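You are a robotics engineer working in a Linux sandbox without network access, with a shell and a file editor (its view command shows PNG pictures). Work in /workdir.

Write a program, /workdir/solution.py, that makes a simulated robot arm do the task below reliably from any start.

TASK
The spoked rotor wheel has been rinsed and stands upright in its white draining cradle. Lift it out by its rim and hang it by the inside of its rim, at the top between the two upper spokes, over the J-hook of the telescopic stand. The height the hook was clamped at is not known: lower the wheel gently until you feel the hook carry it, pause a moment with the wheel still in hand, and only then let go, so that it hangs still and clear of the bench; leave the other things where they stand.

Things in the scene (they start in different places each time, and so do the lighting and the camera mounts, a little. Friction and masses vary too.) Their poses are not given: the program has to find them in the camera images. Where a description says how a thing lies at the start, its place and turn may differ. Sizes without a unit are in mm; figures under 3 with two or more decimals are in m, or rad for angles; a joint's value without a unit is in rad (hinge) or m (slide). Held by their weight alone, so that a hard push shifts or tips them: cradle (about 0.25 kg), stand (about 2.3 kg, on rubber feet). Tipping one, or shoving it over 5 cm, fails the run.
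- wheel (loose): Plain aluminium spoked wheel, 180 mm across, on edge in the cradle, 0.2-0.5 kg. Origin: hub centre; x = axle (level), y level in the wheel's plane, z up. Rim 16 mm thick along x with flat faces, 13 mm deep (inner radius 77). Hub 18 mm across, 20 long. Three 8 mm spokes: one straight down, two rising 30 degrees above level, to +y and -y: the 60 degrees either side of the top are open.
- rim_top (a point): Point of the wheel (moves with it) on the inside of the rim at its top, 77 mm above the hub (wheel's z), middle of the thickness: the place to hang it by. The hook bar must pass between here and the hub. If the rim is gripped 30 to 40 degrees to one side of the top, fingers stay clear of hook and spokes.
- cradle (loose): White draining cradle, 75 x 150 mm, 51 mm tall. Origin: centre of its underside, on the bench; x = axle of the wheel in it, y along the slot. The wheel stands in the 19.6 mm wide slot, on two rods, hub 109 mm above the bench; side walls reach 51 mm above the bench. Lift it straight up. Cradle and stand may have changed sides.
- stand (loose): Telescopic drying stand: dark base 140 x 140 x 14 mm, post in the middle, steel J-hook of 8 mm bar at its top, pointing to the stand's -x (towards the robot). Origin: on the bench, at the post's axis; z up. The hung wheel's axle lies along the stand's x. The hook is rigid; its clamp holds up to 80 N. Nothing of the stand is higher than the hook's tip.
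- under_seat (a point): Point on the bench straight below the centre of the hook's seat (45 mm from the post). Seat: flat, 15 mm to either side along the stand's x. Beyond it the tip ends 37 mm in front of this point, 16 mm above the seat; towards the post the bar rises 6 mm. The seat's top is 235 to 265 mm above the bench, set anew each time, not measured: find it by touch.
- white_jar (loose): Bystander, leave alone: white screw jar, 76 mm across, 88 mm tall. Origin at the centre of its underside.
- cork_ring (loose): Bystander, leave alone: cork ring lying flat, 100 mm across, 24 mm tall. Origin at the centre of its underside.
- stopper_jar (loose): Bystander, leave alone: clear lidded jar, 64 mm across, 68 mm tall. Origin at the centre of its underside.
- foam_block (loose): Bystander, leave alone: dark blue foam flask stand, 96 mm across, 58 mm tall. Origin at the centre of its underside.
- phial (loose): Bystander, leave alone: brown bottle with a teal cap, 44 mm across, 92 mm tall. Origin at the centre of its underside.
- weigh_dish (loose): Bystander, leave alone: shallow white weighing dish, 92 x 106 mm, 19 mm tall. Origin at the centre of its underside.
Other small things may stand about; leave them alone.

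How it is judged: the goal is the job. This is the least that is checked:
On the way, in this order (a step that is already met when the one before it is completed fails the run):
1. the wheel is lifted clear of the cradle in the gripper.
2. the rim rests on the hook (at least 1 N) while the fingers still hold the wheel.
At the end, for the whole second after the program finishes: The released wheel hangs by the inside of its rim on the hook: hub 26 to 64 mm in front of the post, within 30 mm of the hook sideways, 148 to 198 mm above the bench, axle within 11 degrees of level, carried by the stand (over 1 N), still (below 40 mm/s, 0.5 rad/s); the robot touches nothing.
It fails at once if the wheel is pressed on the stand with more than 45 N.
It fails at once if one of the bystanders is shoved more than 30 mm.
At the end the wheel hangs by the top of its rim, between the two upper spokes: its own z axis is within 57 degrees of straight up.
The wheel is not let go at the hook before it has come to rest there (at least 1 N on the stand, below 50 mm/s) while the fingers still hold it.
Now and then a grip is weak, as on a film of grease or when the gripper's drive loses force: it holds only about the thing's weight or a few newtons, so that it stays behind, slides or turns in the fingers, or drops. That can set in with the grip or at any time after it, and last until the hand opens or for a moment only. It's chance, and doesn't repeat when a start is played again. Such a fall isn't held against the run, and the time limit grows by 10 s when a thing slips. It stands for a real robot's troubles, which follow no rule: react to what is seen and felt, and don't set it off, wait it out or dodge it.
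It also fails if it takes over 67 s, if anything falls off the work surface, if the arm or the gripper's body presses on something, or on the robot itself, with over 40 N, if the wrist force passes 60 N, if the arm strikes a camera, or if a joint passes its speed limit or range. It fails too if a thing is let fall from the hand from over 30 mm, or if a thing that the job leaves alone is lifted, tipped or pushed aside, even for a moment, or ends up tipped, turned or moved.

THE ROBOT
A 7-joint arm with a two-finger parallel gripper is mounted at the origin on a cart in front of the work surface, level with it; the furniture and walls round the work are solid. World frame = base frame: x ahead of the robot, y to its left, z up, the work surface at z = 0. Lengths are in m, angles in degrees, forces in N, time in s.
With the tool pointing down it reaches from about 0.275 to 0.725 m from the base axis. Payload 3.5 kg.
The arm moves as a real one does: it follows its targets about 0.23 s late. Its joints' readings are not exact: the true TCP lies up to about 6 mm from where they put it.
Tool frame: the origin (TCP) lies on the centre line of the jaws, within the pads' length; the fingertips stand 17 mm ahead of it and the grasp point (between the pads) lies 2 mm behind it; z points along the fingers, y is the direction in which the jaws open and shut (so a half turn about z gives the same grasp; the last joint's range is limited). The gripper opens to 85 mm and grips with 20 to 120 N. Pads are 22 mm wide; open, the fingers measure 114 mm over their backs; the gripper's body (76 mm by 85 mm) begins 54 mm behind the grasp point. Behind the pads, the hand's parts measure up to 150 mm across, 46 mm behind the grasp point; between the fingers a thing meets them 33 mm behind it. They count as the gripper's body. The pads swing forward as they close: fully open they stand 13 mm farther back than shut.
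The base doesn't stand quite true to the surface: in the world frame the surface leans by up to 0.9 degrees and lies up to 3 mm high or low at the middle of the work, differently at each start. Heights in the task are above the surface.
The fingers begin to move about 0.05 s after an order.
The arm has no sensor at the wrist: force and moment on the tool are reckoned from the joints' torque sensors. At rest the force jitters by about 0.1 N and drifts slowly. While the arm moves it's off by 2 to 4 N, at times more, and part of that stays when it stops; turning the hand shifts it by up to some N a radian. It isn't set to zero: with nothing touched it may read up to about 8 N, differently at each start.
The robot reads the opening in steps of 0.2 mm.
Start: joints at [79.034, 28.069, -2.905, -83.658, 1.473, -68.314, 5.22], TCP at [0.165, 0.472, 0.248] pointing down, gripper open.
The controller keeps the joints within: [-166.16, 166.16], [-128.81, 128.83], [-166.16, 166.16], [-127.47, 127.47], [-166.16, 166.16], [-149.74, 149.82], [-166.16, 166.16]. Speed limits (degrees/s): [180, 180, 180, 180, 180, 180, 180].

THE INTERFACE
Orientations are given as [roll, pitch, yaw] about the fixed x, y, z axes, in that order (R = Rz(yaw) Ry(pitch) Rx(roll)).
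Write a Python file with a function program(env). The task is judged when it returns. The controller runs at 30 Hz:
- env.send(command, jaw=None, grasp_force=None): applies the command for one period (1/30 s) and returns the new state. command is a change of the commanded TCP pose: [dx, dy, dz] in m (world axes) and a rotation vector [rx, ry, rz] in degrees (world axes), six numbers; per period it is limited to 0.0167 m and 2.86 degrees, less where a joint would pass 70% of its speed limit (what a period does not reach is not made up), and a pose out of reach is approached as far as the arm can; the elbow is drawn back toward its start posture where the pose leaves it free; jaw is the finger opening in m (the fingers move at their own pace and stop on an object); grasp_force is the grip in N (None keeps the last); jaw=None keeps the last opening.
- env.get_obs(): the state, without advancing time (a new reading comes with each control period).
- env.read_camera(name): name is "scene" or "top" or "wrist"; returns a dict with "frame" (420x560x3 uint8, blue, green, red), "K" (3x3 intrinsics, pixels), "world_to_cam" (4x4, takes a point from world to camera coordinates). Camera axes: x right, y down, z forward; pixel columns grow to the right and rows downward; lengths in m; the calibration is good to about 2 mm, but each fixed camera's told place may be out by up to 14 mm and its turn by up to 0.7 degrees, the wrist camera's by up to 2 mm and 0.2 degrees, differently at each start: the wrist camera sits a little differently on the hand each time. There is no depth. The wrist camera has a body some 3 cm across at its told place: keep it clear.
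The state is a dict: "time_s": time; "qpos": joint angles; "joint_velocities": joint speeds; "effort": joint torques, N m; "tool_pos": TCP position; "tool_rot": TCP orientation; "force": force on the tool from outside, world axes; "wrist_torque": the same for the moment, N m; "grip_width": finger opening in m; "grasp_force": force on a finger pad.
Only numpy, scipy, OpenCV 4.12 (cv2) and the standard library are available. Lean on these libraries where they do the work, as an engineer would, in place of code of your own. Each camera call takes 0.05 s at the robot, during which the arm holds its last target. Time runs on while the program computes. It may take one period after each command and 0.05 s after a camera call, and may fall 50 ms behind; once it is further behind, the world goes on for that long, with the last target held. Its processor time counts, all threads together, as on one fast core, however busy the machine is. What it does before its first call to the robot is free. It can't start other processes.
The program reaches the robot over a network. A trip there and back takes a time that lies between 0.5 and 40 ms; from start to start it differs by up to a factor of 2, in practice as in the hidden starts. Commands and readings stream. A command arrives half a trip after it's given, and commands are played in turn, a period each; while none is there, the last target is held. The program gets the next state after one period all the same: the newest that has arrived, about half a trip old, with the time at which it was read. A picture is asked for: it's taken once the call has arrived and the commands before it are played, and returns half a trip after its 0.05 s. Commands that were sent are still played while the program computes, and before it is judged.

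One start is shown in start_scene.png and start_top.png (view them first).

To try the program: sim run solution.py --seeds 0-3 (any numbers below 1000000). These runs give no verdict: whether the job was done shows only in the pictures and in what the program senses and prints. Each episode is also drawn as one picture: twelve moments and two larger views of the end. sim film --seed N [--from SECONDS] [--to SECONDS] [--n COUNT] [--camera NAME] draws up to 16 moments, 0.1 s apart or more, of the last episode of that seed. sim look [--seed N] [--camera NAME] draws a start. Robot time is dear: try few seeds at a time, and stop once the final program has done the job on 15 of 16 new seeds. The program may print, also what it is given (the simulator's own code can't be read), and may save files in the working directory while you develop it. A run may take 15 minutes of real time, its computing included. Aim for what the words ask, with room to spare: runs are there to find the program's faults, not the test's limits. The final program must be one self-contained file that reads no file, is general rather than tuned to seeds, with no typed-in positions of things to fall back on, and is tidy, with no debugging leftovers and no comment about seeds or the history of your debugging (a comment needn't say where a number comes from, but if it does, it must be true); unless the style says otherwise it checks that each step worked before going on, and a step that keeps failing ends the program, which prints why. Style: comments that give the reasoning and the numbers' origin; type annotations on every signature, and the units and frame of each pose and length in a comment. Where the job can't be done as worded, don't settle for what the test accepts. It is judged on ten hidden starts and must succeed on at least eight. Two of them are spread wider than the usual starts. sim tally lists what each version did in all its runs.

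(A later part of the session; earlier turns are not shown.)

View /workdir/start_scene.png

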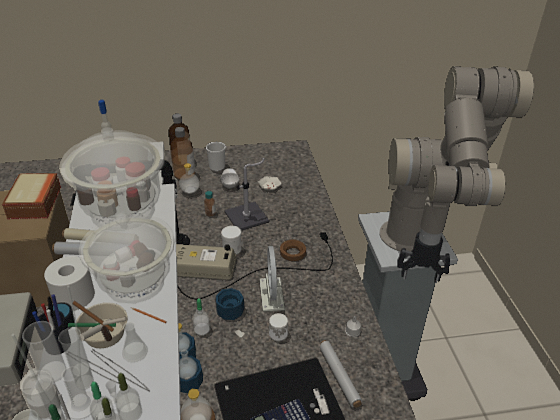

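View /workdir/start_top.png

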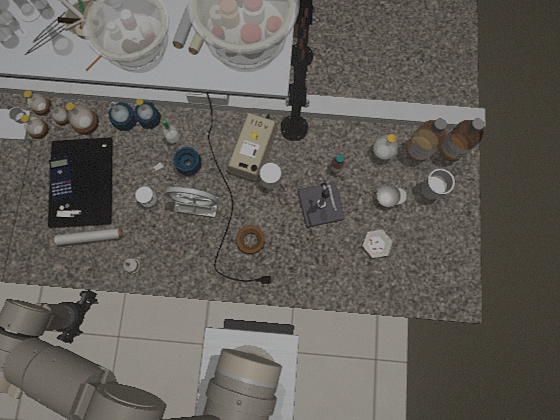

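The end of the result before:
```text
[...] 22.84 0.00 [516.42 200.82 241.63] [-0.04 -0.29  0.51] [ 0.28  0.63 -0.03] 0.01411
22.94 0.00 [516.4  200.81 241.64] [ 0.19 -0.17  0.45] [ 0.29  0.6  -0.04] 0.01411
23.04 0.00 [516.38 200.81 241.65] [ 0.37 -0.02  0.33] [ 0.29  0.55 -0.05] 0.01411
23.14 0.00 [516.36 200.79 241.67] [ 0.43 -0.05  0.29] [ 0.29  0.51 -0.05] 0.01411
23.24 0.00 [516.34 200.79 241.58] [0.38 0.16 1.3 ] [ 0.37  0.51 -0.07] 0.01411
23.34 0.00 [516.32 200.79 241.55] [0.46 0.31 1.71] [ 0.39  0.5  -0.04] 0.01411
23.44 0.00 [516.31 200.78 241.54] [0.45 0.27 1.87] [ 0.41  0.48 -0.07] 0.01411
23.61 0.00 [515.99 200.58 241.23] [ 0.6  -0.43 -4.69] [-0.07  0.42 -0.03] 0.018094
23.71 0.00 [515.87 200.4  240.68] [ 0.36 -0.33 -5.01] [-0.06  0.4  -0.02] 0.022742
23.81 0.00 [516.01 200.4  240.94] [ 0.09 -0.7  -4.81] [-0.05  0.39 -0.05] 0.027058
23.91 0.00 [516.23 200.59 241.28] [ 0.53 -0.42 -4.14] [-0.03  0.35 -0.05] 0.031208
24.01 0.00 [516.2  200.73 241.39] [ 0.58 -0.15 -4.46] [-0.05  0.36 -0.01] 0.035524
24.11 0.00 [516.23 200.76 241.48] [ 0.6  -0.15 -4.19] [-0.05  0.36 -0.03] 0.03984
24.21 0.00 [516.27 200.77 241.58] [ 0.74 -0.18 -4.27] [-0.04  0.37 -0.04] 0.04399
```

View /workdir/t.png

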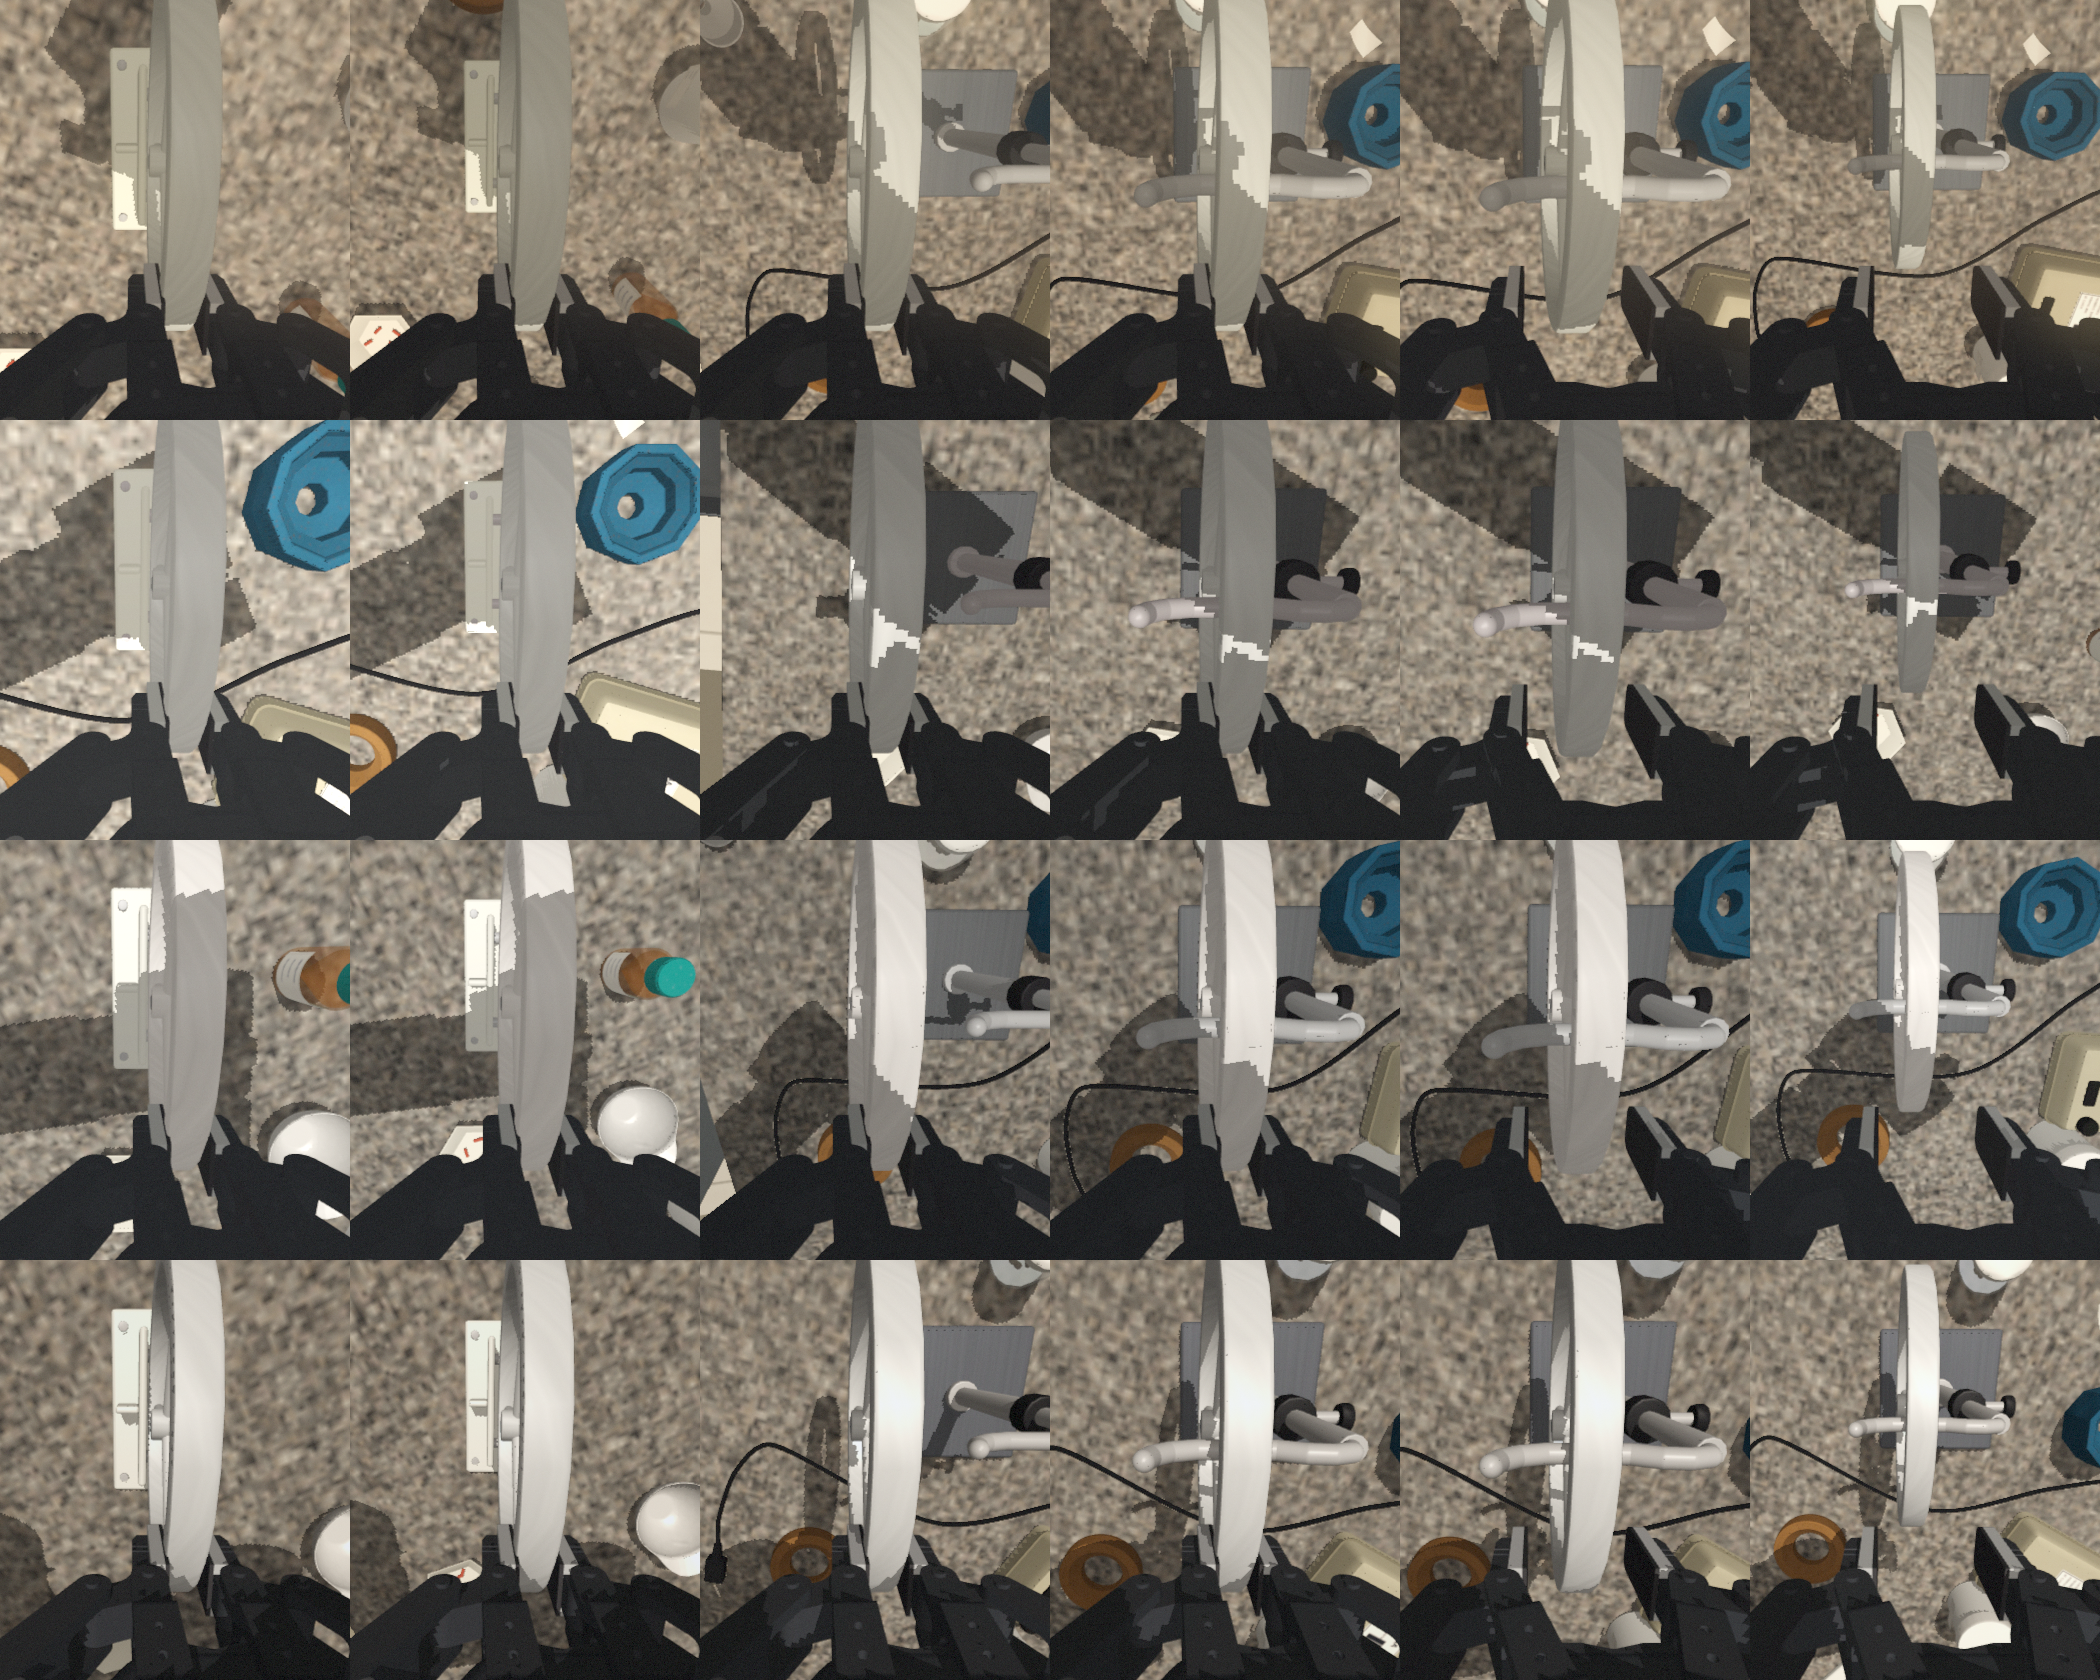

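```bash
cd /workdir; cat > fk.py <<'E'
import pickle,glob,numpy as np,itertools
from scipy.spatial.transform import Rotation as R
O=[l[2] for f in glob.glob('d/r_*.pkl') for l in pickle.load(open(f,'rb'))['log'][::10]]+[o for f in glob.glob('d/p_*.pkl') for o in pickle.load(open(f,'rb'))['log'][::10]]
Q=np.array([o['qpos'] for o in O]);P=np.array([o['tool_pos'] for o in O]);T=R.from_euler('xyz',[o['tool_rot'] for o in O],degrees=True)
best=[]
for s in itertools.product((1,-1),repeat=6):
    s=(1,)+s;r=R.identity(len(Q));Rs=[]
    for i,a in enumerate('zyzyzyz'): r=r*R.from_euler(a,s[i]*Q[:,i],degrees=True);Rs.append(r)
    e=r.inv()*T; best.append(((e*e.mean().inv()).magnitude().mean(),s,Rs))
best.sort(key=lambda b:b[0]);e,s,Rs=best[0];print(e,s)
A=np.stack([np.tile([0,0,1.],(len(Q),1))]+[Rs[i].apply(v) for i,v in ((0,[1,0,0]),(2,[0,0,1]),(2,[1,0,0]),(3,[0,0,1]),(3,[1,0,0]),(5,[0,0,1]),(5,[1,0,0]))],-1).reshape(-1,8)
x,res,_,sv=np.linalg.lstsq(A,P.ravel());print(x.round(4),np.std(A@x-P.ravel()),sv)
E
python3 fk.py
```

```text
5.836834386609563e-16 (1, 1, 1, -1, 1, -1, 1)
[ 1.8614 -0.1172  0.5205 -0.0457  0.3192 -0.0375  2.0121 -0.1034] 0.030239750587079946 [41.26220721 41.21496051  3.46766433  3.4430907   2.94804977  2.09736057
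  1.33344232  0.0986385 ]
```

```bash
cd /workdir; cat >> fk.py <<'E'
for e,s,Rs in best[:3]:
    A=np.stack([np.tile([0,0,1.],(len(Q),1))]+[Rs[i].apply(v) for i,v in ((0,[1,0,0]),(0,[0,1,0]),(1,[0,0,1]),(1,[1,0,0]),(2,[1,0,0]),(2,[0,1,0]),(3,[0,0,1]),(3,[1,0,0]),(4,[1,0,0]),(4,[0,1,0]),(5,[0,0,1]),(5,[1,0,0]),(6,[1,0,0]),(6,[0,1,0]))],-1).reshape(-1,15)
    x,res,_,sv=np.linalg.lstsq(A,P.ravel());print(e,s,x.round(4),np.std(A@x-P.ravel()))
E
python3 fk.py
```

```text
5.836834386609563e-16 (1, 1, 1, -1, 1, -1, 1)
[ 1.8614 -0.1172  0.5205 -0.0457  0.3192 -0.0375  2.0121 -0.1034] 0.030239750587079946 [41.26220721 41.21496051  3.46766433  3.4430907   2.94804977  2.09736057
  1.33344232  0.0986385 ]
5.836834386609563e-16 (1, 1, 1, -1, 1, -1, 1) [ 0.3447  0.      0.1194  0.4167 -0.      0.     -0.0993  0.3311 -0.
  0.     -0.0761  0.3441  0.      0.      0.    ] 2.5862074099116874e-16
0.010476648077532449 (1, -1, 1, 1, 1, 1, 1) [ 0.3033  0.5465  0.1377 -0.1934 -0.5194  0.2174  0.1913  0.312  -0.1035
  0.2072 -0.3861 -0.2669 -0.466  -0.0011  0.0009] 0.009392421450212202
0.09567663249956514 (1, -1, 1, 1, -1, 1, 1) [ 9.5750e-01  1.3964e+00  1.4460e-01 -1.9130e-01 -1.3975e+00  1.1086e+00
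 -6.3300e-01  3.1560e-01 -1.5540e-01  2.5440e-01  4.3010e-01  3.8950e-01
  3.9140e-01 -1.8000e-03  6.0000e-04] 0.009620573371394858
```

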